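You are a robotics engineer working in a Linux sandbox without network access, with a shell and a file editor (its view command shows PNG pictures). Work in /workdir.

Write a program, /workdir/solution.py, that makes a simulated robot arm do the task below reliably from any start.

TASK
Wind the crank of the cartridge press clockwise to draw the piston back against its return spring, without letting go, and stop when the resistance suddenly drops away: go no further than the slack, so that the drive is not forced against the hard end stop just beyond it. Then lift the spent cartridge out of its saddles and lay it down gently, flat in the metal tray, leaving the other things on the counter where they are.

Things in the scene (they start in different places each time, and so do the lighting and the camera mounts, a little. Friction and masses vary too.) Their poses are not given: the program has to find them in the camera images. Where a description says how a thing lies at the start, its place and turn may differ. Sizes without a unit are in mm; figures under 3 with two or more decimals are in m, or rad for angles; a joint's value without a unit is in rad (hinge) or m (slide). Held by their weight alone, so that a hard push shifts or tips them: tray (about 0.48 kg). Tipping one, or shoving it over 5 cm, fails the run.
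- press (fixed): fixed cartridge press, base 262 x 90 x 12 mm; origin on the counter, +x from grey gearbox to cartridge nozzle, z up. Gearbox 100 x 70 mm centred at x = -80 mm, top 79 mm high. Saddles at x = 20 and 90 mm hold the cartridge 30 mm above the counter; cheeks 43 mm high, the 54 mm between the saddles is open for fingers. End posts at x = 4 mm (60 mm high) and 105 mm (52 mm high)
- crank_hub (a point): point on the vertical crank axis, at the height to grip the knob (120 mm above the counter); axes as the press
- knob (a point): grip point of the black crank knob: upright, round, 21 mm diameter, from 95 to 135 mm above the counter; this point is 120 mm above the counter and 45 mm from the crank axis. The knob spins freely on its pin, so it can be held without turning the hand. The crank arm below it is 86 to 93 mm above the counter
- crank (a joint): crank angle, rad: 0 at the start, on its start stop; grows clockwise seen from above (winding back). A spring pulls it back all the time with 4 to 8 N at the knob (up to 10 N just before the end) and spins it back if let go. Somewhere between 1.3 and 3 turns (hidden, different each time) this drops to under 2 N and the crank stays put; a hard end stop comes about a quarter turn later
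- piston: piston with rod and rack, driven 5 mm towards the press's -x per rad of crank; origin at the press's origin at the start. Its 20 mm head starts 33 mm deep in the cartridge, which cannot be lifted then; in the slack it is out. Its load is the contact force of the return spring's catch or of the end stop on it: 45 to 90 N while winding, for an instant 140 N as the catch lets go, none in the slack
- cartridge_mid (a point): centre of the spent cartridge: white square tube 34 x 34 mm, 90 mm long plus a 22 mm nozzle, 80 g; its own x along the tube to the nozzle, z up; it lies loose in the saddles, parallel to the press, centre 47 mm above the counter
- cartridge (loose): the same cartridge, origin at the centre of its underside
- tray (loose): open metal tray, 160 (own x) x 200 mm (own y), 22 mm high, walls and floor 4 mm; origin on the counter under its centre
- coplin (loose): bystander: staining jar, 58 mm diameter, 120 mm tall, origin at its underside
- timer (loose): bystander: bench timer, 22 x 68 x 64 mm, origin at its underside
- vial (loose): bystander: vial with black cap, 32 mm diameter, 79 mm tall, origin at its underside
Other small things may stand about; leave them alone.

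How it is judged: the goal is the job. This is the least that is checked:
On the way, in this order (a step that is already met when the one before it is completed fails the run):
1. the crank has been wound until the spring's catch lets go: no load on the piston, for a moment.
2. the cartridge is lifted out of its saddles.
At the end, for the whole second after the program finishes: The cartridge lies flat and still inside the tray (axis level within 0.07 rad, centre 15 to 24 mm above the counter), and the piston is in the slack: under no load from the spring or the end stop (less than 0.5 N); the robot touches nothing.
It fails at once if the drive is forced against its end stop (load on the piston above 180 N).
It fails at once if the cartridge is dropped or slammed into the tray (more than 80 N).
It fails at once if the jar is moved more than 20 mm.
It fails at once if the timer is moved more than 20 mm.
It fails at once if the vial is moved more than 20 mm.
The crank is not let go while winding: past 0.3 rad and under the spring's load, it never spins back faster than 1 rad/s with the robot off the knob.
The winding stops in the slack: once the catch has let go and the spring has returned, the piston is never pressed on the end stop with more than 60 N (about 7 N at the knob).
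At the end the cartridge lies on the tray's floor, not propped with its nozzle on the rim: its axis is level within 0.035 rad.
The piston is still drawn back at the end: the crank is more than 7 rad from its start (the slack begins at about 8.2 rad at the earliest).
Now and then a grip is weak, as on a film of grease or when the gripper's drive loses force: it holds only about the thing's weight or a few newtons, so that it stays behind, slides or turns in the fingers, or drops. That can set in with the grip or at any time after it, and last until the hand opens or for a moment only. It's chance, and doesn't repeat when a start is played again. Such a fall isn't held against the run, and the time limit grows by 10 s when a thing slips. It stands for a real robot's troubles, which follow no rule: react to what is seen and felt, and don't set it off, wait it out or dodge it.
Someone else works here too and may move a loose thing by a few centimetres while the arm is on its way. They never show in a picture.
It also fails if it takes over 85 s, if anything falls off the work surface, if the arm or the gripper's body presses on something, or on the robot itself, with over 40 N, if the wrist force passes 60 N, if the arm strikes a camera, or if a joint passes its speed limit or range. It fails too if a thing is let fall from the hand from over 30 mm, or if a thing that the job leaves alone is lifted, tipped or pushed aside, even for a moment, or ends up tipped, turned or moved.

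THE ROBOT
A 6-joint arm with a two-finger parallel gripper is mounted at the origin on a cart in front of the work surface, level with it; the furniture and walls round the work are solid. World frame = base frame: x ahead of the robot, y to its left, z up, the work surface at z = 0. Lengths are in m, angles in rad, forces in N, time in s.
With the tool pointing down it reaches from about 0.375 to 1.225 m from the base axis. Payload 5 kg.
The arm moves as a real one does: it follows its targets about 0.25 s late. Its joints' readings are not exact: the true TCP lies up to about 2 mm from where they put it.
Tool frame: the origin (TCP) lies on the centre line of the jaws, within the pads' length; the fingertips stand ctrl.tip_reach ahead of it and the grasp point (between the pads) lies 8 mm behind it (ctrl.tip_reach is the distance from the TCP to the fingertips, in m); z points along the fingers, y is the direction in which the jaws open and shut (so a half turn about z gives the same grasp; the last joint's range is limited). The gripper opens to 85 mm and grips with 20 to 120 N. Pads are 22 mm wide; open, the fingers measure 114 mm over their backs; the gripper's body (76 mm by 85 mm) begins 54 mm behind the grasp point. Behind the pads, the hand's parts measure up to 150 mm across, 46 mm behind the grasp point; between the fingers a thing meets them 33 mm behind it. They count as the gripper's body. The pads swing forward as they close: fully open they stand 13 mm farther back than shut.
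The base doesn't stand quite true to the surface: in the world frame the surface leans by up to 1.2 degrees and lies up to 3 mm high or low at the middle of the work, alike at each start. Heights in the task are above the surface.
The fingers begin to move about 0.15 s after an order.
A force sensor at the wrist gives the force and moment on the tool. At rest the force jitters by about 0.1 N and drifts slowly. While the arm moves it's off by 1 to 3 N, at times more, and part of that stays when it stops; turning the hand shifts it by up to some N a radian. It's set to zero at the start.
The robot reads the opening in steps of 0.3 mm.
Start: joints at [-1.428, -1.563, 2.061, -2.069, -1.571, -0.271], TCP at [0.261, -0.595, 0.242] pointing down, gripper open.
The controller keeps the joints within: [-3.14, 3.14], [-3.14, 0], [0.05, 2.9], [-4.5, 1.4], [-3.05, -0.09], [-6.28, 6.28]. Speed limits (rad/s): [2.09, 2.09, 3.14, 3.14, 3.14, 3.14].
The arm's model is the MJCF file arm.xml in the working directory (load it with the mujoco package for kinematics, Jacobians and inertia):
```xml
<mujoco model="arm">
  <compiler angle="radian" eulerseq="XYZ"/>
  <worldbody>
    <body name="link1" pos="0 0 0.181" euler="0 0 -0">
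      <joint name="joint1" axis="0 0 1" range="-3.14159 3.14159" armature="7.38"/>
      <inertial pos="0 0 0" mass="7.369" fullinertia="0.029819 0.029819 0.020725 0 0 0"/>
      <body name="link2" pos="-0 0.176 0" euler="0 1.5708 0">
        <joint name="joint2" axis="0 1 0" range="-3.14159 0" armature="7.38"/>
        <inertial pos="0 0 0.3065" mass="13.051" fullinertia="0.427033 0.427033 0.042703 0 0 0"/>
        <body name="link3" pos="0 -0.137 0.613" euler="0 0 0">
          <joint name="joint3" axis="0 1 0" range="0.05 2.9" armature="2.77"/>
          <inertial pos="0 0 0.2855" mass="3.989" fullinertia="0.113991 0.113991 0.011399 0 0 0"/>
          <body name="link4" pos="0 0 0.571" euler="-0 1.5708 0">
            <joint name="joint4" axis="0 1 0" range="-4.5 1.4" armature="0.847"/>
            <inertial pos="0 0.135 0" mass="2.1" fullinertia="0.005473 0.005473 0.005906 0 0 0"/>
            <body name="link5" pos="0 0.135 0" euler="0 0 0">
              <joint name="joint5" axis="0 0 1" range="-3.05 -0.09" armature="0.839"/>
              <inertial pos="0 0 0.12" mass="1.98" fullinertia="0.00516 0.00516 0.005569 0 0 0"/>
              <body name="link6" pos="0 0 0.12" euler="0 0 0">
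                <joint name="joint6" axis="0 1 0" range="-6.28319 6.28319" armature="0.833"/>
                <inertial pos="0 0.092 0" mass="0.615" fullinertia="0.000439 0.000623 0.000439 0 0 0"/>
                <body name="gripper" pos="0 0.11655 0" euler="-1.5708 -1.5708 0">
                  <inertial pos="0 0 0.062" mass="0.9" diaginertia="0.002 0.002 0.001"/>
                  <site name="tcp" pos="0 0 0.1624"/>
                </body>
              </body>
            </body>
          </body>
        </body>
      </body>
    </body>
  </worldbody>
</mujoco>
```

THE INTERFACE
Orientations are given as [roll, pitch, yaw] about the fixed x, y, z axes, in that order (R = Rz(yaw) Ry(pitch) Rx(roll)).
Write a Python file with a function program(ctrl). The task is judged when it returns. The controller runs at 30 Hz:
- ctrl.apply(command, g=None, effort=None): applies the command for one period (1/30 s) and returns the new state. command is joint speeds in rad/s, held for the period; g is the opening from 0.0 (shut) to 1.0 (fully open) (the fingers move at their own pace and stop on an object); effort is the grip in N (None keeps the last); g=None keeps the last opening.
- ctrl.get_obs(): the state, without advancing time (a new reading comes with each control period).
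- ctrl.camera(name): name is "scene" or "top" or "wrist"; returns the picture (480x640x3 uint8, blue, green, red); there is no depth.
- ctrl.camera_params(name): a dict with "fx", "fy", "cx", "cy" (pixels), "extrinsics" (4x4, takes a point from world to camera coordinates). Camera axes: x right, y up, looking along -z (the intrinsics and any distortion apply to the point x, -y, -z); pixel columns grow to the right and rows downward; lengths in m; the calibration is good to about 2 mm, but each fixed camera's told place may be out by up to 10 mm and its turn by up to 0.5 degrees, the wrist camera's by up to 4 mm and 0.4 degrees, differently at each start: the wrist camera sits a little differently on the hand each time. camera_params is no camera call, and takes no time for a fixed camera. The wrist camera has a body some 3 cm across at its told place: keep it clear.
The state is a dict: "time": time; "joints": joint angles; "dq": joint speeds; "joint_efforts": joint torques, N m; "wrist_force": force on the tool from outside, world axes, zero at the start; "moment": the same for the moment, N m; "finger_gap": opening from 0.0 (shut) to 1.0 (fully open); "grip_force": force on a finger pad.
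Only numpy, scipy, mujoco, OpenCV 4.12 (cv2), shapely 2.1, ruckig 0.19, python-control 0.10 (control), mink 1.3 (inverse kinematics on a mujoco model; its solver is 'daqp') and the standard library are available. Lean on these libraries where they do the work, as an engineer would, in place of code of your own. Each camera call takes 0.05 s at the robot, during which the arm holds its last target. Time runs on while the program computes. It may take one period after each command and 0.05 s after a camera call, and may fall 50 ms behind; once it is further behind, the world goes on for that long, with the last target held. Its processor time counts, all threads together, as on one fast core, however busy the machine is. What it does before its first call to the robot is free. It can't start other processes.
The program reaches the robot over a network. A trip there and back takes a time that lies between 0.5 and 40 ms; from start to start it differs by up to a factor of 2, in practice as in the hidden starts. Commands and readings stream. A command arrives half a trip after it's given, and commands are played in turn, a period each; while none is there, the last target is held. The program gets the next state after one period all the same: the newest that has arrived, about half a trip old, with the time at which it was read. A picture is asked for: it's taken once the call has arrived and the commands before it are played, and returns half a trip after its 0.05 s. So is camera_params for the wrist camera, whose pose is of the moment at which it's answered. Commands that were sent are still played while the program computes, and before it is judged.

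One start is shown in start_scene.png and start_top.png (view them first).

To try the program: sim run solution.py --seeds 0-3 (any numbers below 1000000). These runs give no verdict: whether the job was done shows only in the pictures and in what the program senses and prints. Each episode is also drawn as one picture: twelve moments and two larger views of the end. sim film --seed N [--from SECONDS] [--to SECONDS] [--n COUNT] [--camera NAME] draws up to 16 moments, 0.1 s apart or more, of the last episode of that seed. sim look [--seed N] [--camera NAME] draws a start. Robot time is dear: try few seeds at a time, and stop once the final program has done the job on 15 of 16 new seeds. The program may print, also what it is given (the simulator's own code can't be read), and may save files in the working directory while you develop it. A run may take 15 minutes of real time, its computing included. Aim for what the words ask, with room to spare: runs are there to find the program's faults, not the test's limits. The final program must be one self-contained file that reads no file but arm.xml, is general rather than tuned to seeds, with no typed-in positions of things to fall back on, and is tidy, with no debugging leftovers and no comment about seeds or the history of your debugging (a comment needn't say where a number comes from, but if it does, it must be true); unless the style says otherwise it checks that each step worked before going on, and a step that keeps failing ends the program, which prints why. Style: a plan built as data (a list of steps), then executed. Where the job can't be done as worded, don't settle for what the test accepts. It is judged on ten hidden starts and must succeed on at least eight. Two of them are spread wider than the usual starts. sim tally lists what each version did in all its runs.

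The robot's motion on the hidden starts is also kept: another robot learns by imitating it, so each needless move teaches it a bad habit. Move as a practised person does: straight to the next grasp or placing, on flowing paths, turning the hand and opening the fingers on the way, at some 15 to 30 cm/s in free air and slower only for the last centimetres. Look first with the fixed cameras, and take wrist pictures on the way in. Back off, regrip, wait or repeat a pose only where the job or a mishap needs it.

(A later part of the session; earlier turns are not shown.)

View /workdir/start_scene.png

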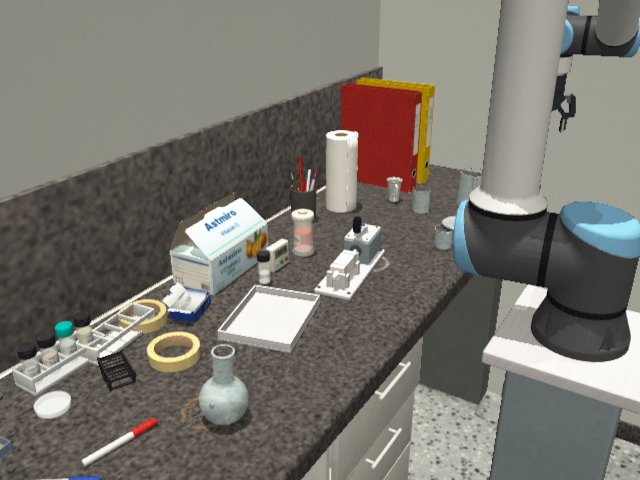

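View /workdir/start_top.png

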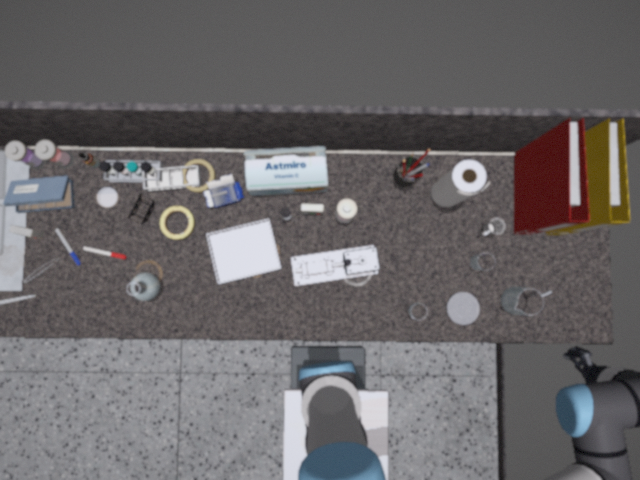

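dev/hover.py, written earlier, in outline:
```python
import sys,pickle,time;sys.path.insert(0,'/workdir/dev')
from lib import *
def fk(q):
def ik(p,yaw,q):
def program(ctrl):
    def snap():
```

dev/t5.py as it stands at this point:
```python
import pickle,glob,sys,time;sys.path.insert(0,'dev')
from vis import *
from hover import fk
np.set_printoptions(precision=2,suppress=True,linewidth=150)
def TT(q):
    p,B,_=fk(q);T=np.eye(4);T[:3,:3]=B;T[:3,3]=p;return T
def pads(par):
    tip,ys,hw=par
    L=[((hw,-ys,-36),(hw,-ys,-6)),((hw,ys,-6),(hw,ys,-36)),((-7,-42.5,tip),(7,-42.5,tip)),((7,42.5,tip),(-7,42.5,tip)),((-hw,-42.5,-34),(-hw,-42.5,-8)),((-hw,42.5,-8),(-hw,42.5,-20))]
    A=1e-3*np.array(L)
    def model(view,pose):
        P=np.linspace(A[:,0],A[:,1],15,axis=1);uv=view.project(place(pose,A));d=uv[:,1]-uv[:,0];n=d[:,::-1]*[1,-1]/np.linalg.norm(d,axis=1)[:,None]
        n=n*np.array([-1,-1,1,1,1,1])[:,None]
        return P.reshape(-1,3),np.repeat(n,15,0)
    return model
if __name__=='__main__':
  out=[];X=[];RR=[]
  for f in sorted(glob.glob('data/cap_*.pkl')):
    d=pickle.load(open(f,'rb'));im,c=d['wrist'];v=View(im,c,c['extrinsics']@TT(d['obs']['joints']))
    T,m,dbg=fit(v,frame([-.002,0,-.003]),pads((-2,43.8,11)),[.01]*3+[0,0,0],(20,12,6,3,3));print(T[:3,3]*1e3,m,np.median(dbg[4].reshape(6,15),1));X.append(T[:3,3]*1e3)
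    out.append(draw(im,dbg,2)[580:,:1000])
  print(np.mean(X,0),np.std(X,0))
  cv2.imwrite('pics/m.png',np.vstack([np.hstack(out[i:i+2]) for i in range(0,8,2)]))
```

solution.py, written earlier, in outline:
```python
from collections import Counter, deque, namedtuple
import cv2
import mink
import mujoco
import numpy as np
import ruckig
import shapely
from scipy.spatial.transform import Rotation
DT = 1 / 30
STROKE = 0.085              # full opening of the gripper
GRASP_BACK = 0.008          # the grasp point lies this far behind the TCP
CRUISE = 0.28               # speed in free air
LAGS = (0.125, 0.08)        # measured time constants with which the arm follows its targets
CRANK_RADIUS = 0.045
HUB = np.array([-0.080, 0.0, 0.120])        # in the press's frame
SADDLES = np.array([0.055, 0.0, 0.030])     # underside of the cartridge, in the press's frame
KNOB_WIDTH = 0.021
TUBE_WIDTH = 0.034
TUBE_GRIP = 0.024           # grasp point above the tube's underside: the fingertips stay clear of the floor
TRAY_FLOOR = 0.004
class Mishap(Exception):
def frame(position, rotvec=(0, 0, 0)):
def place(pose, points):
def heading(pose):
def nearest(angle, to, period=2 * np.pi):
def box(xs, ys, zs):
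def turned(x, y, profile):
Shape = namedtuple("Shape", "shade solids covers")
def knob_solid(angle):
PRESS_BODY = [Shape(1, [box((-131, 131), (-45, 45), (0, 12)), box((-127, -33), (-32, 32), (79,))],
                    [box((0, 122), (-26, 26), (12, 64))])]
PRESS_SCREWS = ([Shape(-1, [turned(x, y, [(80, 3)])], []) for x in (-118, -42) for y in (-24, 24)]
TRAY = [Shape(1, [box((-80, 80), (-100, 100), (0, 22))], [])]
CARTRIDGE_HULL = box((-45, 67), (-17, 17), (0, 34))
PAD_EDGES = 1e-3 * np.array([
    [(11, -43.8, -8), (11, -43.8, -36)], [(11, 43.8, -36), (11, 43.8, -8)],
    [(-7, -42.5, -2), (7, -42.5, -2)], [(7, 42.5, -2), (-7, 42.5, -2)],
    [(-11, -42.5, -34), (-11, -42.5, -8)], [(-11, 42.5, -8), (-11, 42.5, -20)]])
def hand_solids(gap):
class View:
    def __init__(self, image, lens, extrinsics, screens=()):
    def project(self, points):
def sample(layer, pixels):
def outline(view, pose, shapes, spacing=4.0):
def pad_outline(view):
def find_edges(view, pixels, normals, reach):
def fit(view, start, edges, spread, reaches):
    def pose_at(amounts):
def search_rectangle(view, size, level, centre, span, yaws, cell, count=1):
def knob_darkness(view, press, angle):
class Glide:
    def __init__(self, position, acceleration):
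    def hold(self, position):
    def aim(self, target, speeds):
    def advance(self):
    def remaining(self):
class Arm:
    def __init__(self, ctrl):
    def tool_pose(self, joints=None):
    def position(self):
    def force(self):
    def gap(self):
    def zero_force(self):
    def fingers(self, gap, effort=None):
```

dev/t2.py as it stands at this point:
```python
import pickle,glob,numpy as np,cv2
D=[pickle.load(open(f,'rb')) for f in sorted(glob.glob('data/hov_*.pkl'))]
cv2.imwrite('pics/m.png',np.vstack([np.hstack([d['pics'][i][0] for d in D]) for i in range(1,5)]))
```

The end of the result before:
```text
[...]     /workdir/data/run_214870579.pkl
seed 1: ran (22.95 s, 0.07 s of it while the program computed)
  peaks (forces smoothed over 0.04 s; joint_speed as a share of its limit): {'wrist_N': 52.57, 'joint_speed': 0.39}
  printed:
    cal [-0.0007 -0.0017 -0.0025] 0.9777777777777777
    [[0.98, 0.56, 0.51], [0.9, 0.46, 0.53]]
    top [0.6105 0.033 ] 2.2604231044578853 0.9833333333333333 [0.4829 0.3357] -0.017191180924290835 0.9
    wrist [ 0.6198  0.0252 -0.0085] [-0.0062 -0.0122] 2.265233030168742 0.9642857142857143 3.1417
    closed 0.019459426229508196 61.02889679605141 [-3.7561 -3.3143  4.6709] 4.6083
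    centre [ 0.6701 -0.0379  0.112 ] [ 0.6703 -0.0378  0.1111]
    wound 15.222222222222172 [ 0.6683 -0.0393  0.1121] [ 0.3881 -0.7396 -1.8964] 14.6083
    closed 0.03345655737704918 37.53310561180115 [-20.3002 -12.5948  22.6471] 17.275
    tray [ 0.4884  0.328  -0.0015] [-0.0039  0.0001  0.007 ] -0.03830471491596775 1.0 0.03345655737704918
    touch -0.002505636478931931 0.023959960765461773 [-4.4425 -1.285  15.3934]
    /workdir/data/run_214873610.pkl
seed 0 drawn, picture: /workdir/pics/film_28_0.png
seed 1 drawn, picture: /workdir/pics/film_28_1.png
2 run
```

```bash
cd /workdir; cat > dev/plot.py <<'E'
import pickle,glob,sys;sys.path.insert(0,'dev')
import numpy as np,matplotlib.pyplot as plt
from hover import fk
def load(f):
    d=pickle.load(open(f,'rb'));L=d['log'];g=lambda k:np.array([l[3][k] for l in L])
    d.update(t=g('time'),F=g('wrist_force'),M=g('moment'),gap=g('finger_gap')*85,gf=g('grip_force'),P=np.array([fk(q)[0] for q in g('joints')]));return d
if __name__=='__main__':
  fs=sys.argv[1:] or sorted(glob.glob('data/run_*.pkl'))[-2:]
  f,A=plt.subplots(5,len(fs),figsize=(10*len(fs),14),sharex='col',squeeze=False)
  for a,fn in zip(A.T,fs):
    d=load(fn);t,F,P=d['t'],d['F'],d['P']
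    w=(d['gap']<23)&(d['gap']>17)&(P[:,2]>.09);p=P[w,:2];s=np.linalg.lstsq(np.c_[2*p,np.ones(len(p))],(p**2).sum(1),rcond=None)[0];c=s[:2]
    u=P[:,:2]-c;r=np.linalg.norm(u,axis=1);u/=r[:,None]
    a[0].plot(t,F);a[0].set_title(fn)
    a[1].plot(t[w],np.c_[F[:,1]*u[:,0]-F[:,0]*u[:,1],(F[:,:2]*u).sum(1),F[:,2]][w]);a[1].legend(['tan','rad','z'])
    a[2].plot(t,d['gap'],t,d['gf']);a[3].plot(t[w],r[w]*1e3-45,t[w],(P[w,2]-P[w,2].mean())*1e3)
    a[4].plot(t[1:],np.linalg.norm(np.diff(P,axis=0),axis=1)/np.diff(t),t,P[:,2])
    for x in a:x.grid()
  plt.tight_layout();plt.savefig('pics/m.png')
E
python dev/plot.py
```

View /workdir/pics/m.png

View /workdir/pics/film_28_1.png

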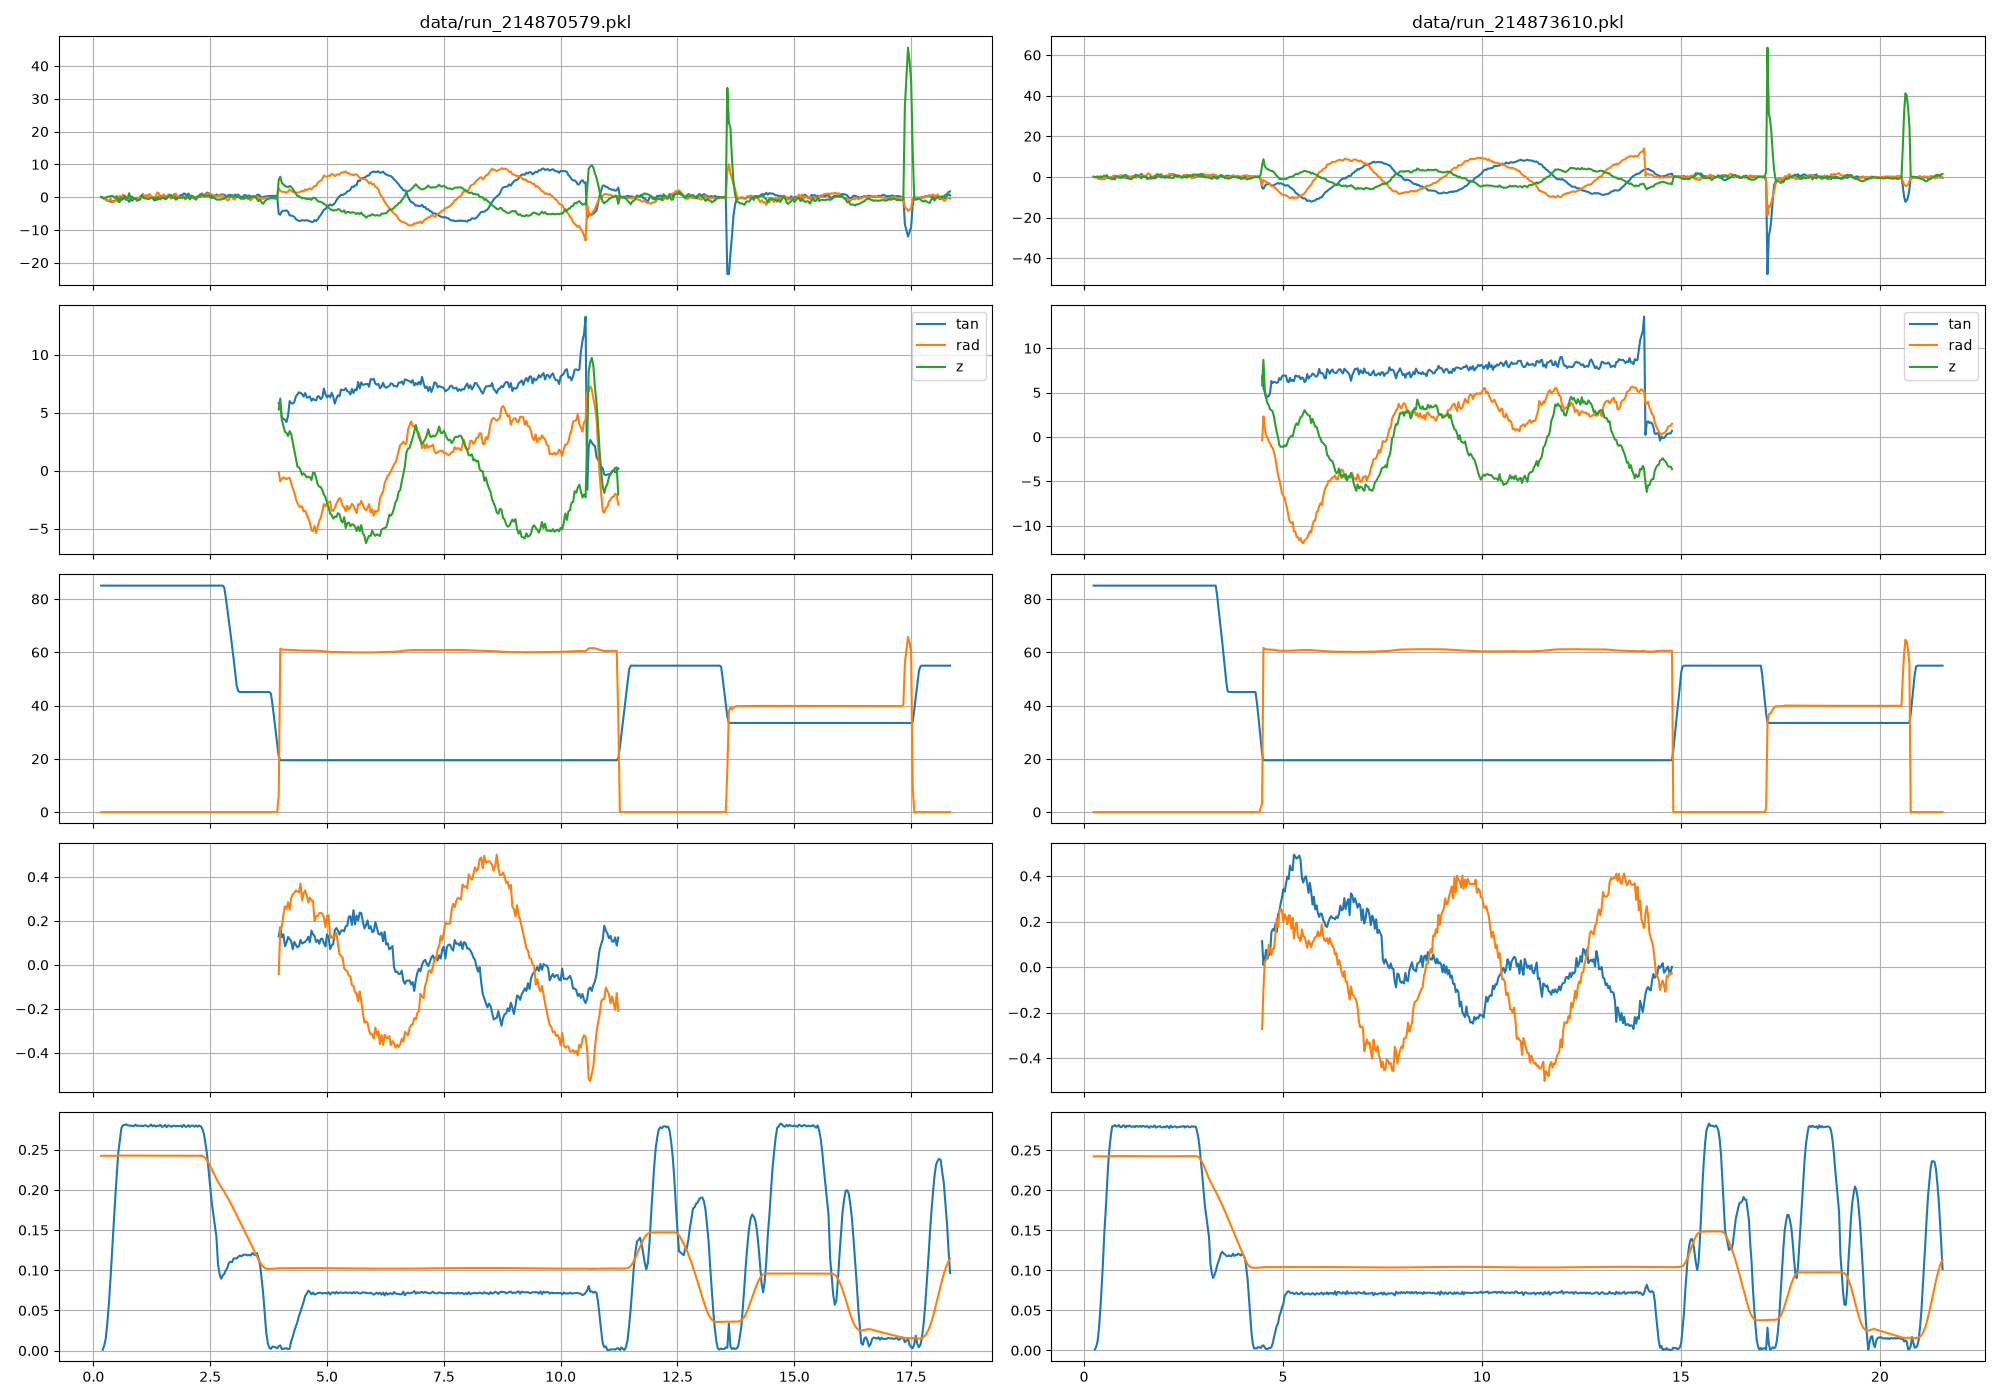

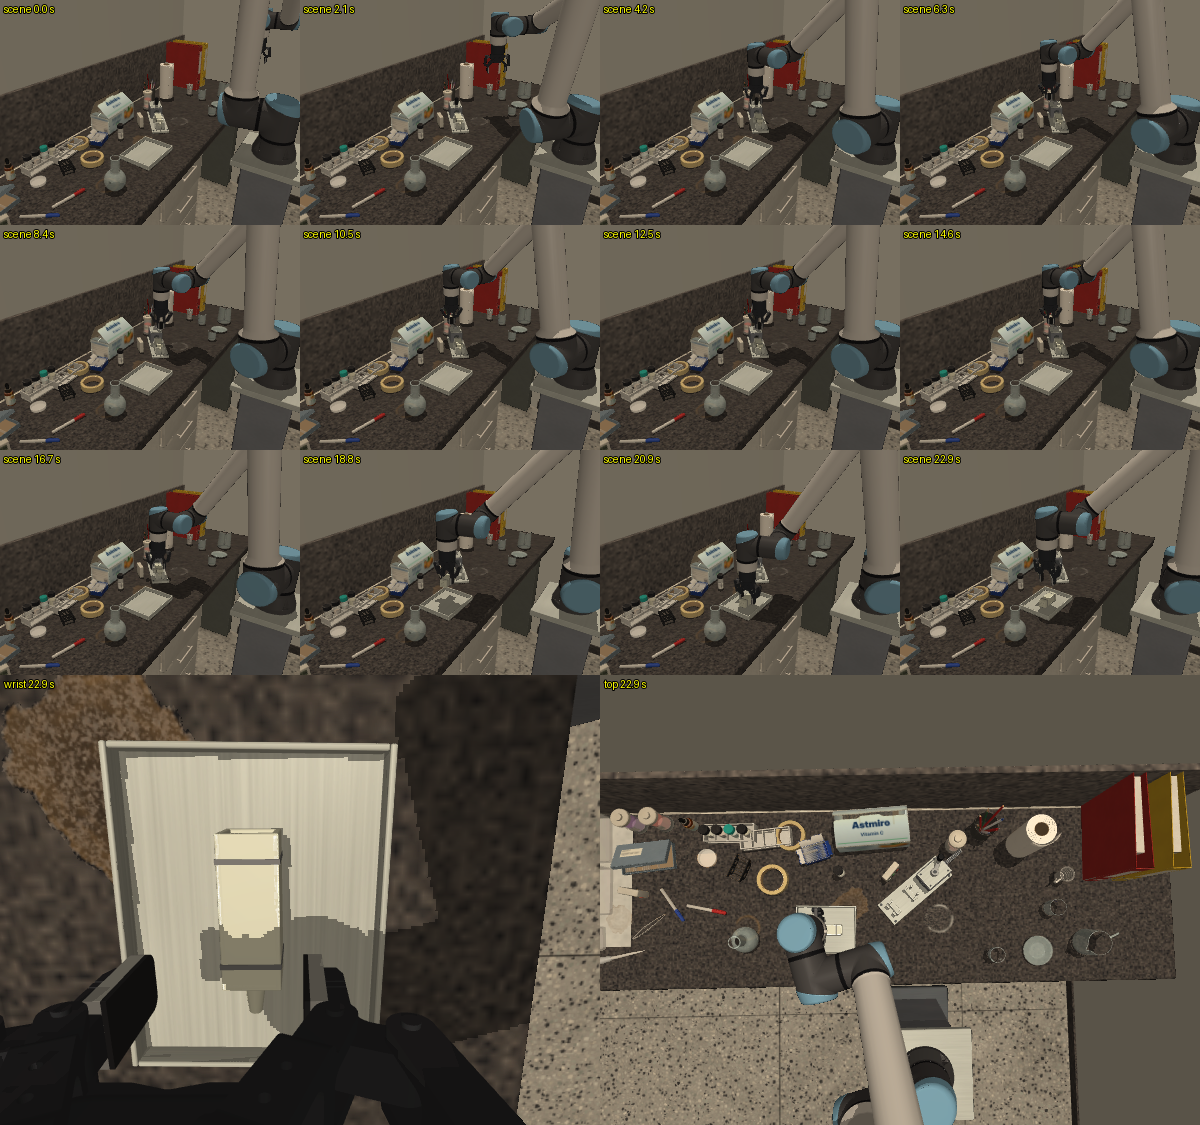

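```bash
cd /workdir; cat > dev/t9.py <<'E'
import pickle,glob,sys,time;sys.path.insert(0,'.');sys.path.insert(0,'dev')
import solution as S,numpy as np
from t5 import TT
from scipy.interpolate import CubicHermiteSpline as H
np.set_printoptions(precision=2,suppress=True)
def pf(v,p):
    r,=S.search_rectangle(v,(.262,.09),.012,p[:3,3],(.035,.035),[S.heading(p)],.003)
    p,_=S.fit(v,r,S.outline(v,r,S.PRESS_BODY),[0.02, 0.02, 0.005, 0, 0, 0.1], (14, 8, 4))
    p,m=S.fit(v,p,S.outline(v,p,S.PRESS_BODY+S.PRESS_SCREWS,3),[0.01] * 3 + [0.02] * 3, (5, 3, 2));return p,m
for hf,rf in zip(sorted(glob.glob('data/hov*')),sorted(glob.glob('data/run*'))):
    d=pickle.load(open(hf,'rb'));r=pickle.load(open(rf,'rb'))
    im,c,o=d['pics'][0];M=c['extrinsics']@TT(o['joints']);v=S.View(im,c,M);M=M@S.fit(v,np.eye(4),S.pad_outline(v),[.01]*3+[0]*3,(22,12,6,3,3))[0]
    p0=S.frame([*d['press'][:2],0],[0,0,d['press'][2]])
    def show(im,q,tag):
        T=TT(q);p,m=pf(S.View(im,c,M@np.linalg.inv(T),[S.place(T,s) for s in S.hand_solids(.085)]),p0);print(tag,S.place(p,S.HUB)*1e3,S.place(p,S.SADDLES)*1e3,np.degrees(p[:2,2]),round(m,2))
    for im,_,o in d['pics'][1:]: show(im,o['joints'],'static')
    a,k,o=r['views'][2];b=[l[3] for l in r['log'] if l[3]['time']<o['time']][-1];print(b['time'],o['time'])
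    h=H([b['time'],o['time']],[b['joints'],o['joints']],[b['dq'],o['dq']])
    for age in(.03,.05,.06,.07,.08):show(a[0],h(o['time']-age),age)
E
python dev/t9.py
```

```text
static [ 581.34 -153.07  114.65] [642.75 -32.36  25.3 ] [-0.33 -0.14] 0.88
static [ 580.52 -152.95  113.92] [642.11 -32.22  24.72] [-0.46 -0.15] 0.98
static [ 580.29 -153.05  113.55] [641.86 -32.18  24.52] [-0.37 -0.28] 0.99
static [ 580.06 -152.77  113.99] [641.65 -32.03  24.79] [-0.39 -0.18] 0.98
2.5333 2.6
0.03 [ 582.42 -150.6   110.  ] [644.15 -30.49  20.06] [-0.04 -0.01] 0.95
0.05 [ 581.52 -152.24  112.43] [642.92 -31.96  22.51] [-0.04 -0.01] 0.96
0.06 [ 580.99 -153.19  113.66] [642.21 -32.81  23.74] [-0.05 -0.01] 0.96
0.07 [ 580.41 -154.22  114.9 ] [641.43 -33.74  24.98] [-0.05 -0.01] 0.96
0.08 [ 579.78 -155.35  116.16] [640.57 -34.76  26.23] [-0.06 -0.01] 0.96
static [669.81 -39.5  113.19] [583.87  65.48  24.21] [-0.13 -0.67] 0.96
static [674.8  -45.97 112.29] [588.41  59.29  24.09] [ 0.12 -0.89] 0.63
static [669.17 -40.08 113.4 ] [583.28  65.02  24.51] [-0.23 -0.8 ] 0.96
static [669.43 -40.14 112.83] [583.51  64.92  23.92] [-0.17 -0.73] 0.98
3.0417 3.1083
0.03 [670.07 -38.11 111.06] [584.26  66.73  21.79] [-0.37 -0.7 ] 0.96
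0.05 [669.23 -39.74 113.52] [583.47  65.17  24.27] [-0.36 -0.71] 0.97
0.06 [668.73 -40.68 114.76] [583.    64.27  25.52] [-0.35 -0.71] 0.97
0.07 [668.17 -41.69 116.01] [582.49  63.3   26.78] [-0.35 -0.72] 0.97
0.08 [667.55 -42.81 117.28] [581.94  62.23  28.03] [-0.37 -0.72] 0.97
```

```bash
cd /workdir; cat > dev/views.py <<'E'
import pickle,glob,sys,time;sys.path.insert(0,'.')
import solution as S,numpy as np,cv2
rows=[]
for rf in sys.argv[1:] or sorted(glob.glob('data/run*'))[-2:]:
    r=pickle.load(open(rf,'rb'));row=[]
    for a,k,o in r['views'][2:]:
        v=S.View(*a,**k);im=a[0].copy();c,_=cv2.findContours(v.clear.astype('u1'),cv2.RETR_LIST,cv2.CHAIN_APPROX_SIMPLE);cv2.drawContours(im,c,-1,(0,0,255),1);cv2.putText(im,'%.1f'%o['time'],(5,20),0,.7,(0,255,0),2);row.append(im)
    rows+=row
while len(rows)%3: rows.append(0*rows[0])
cv2.imwrite('pics/m.png',np.vstack([np.hstack(rows[i:i+3]) for i in range(0,len(rows),3)]))
E
python dev/views.py
```

View /workdir/pics/m.png

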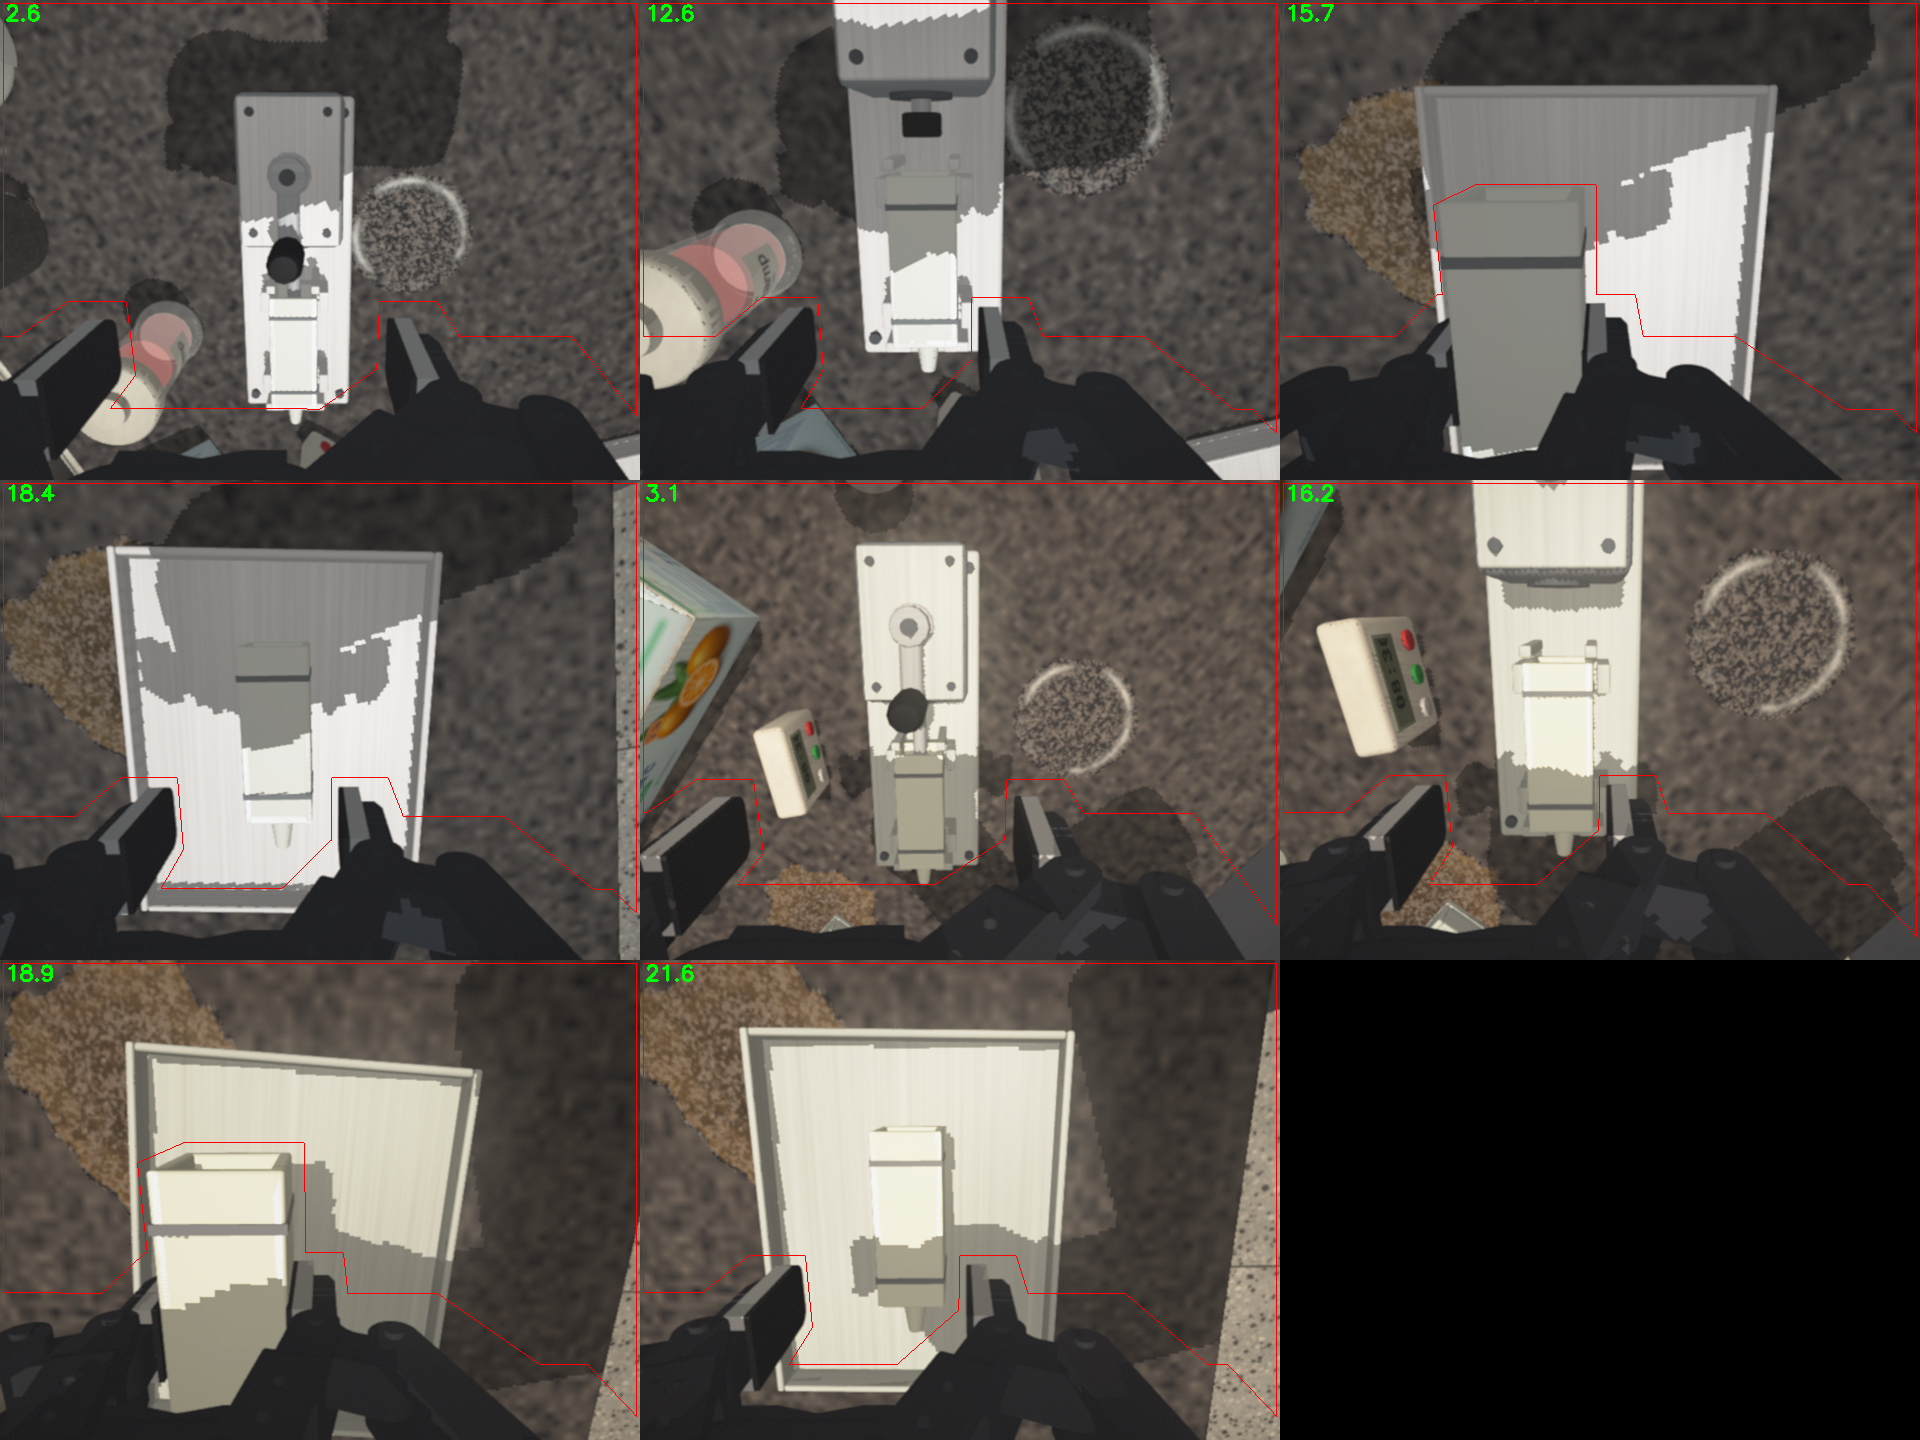

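```bash
cd /workdir; cat > dev/t10.py <<'E'
import pickle,glob,sys,time;sys.path.insert(0,'.');sys.path.insert(0,'dev')
import solution as S,numpy as np,cv2
from t5 import TT
import matplotlib.pyplot as plt
f,A=plt.subplots(2,figsize=(16,9))
for hf in sorted(glob.glob('data/hov*')):
    d=pickle.load(open(hf,'rb'))
    p0=S.frame([*d['press'][:2],0],[0,0,d['press'][2]])
    for im,c,o in d['pics'][2::2]:
        v=S.View(im,c,c['extrinsics']);v.clear[420:]=0
        r,=S.search_rectangle(v,(.262,.09),.012,p0[:3,3],(.035,.035),[S.heading(p0)],.003)
        p,_=S.fit(v,r,S.outline(v,r,S.PRESS_BODY),[0.02, 0.02, 0.005, 0, 0, 0.1], (14, 8, 4))
        p,m=max([S.fit(v,p@S.frame([dx,0,0]),S.outline(v,p,S.PRESS_BODY+S.PRESS_SCREWS,3),[0.01] * 3 + [0.02] * 3, (5, 3, 2)) for dx in(0,-.005,.005)],key=lambda f:f[1]);print(m)
        x=np.arange(0,130,.2);A[0].plot(x,S.sample(v.grey,v.project(S.place(p,np.c_[x,0*x+8,0*x+64]*1e-3))[None])[0])
        y=np.arange(-30,30,.2);A[1].plot(y,S.sample(v.grey,v.project(S.place(p,np.c_[0*y+25,y,0*y+64]*1e-3))[None])[0])
A[0].set_xticks(range(0,130,5));A[0].grid();A[1].grid();plt.savefig('pics/m.png')
E
python dev/t10.py
```

View /workdir/pics/m.png

```text
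0.9711538461538461
0.9832214765100671
0.9656992084432717
0.9690721649484536
```

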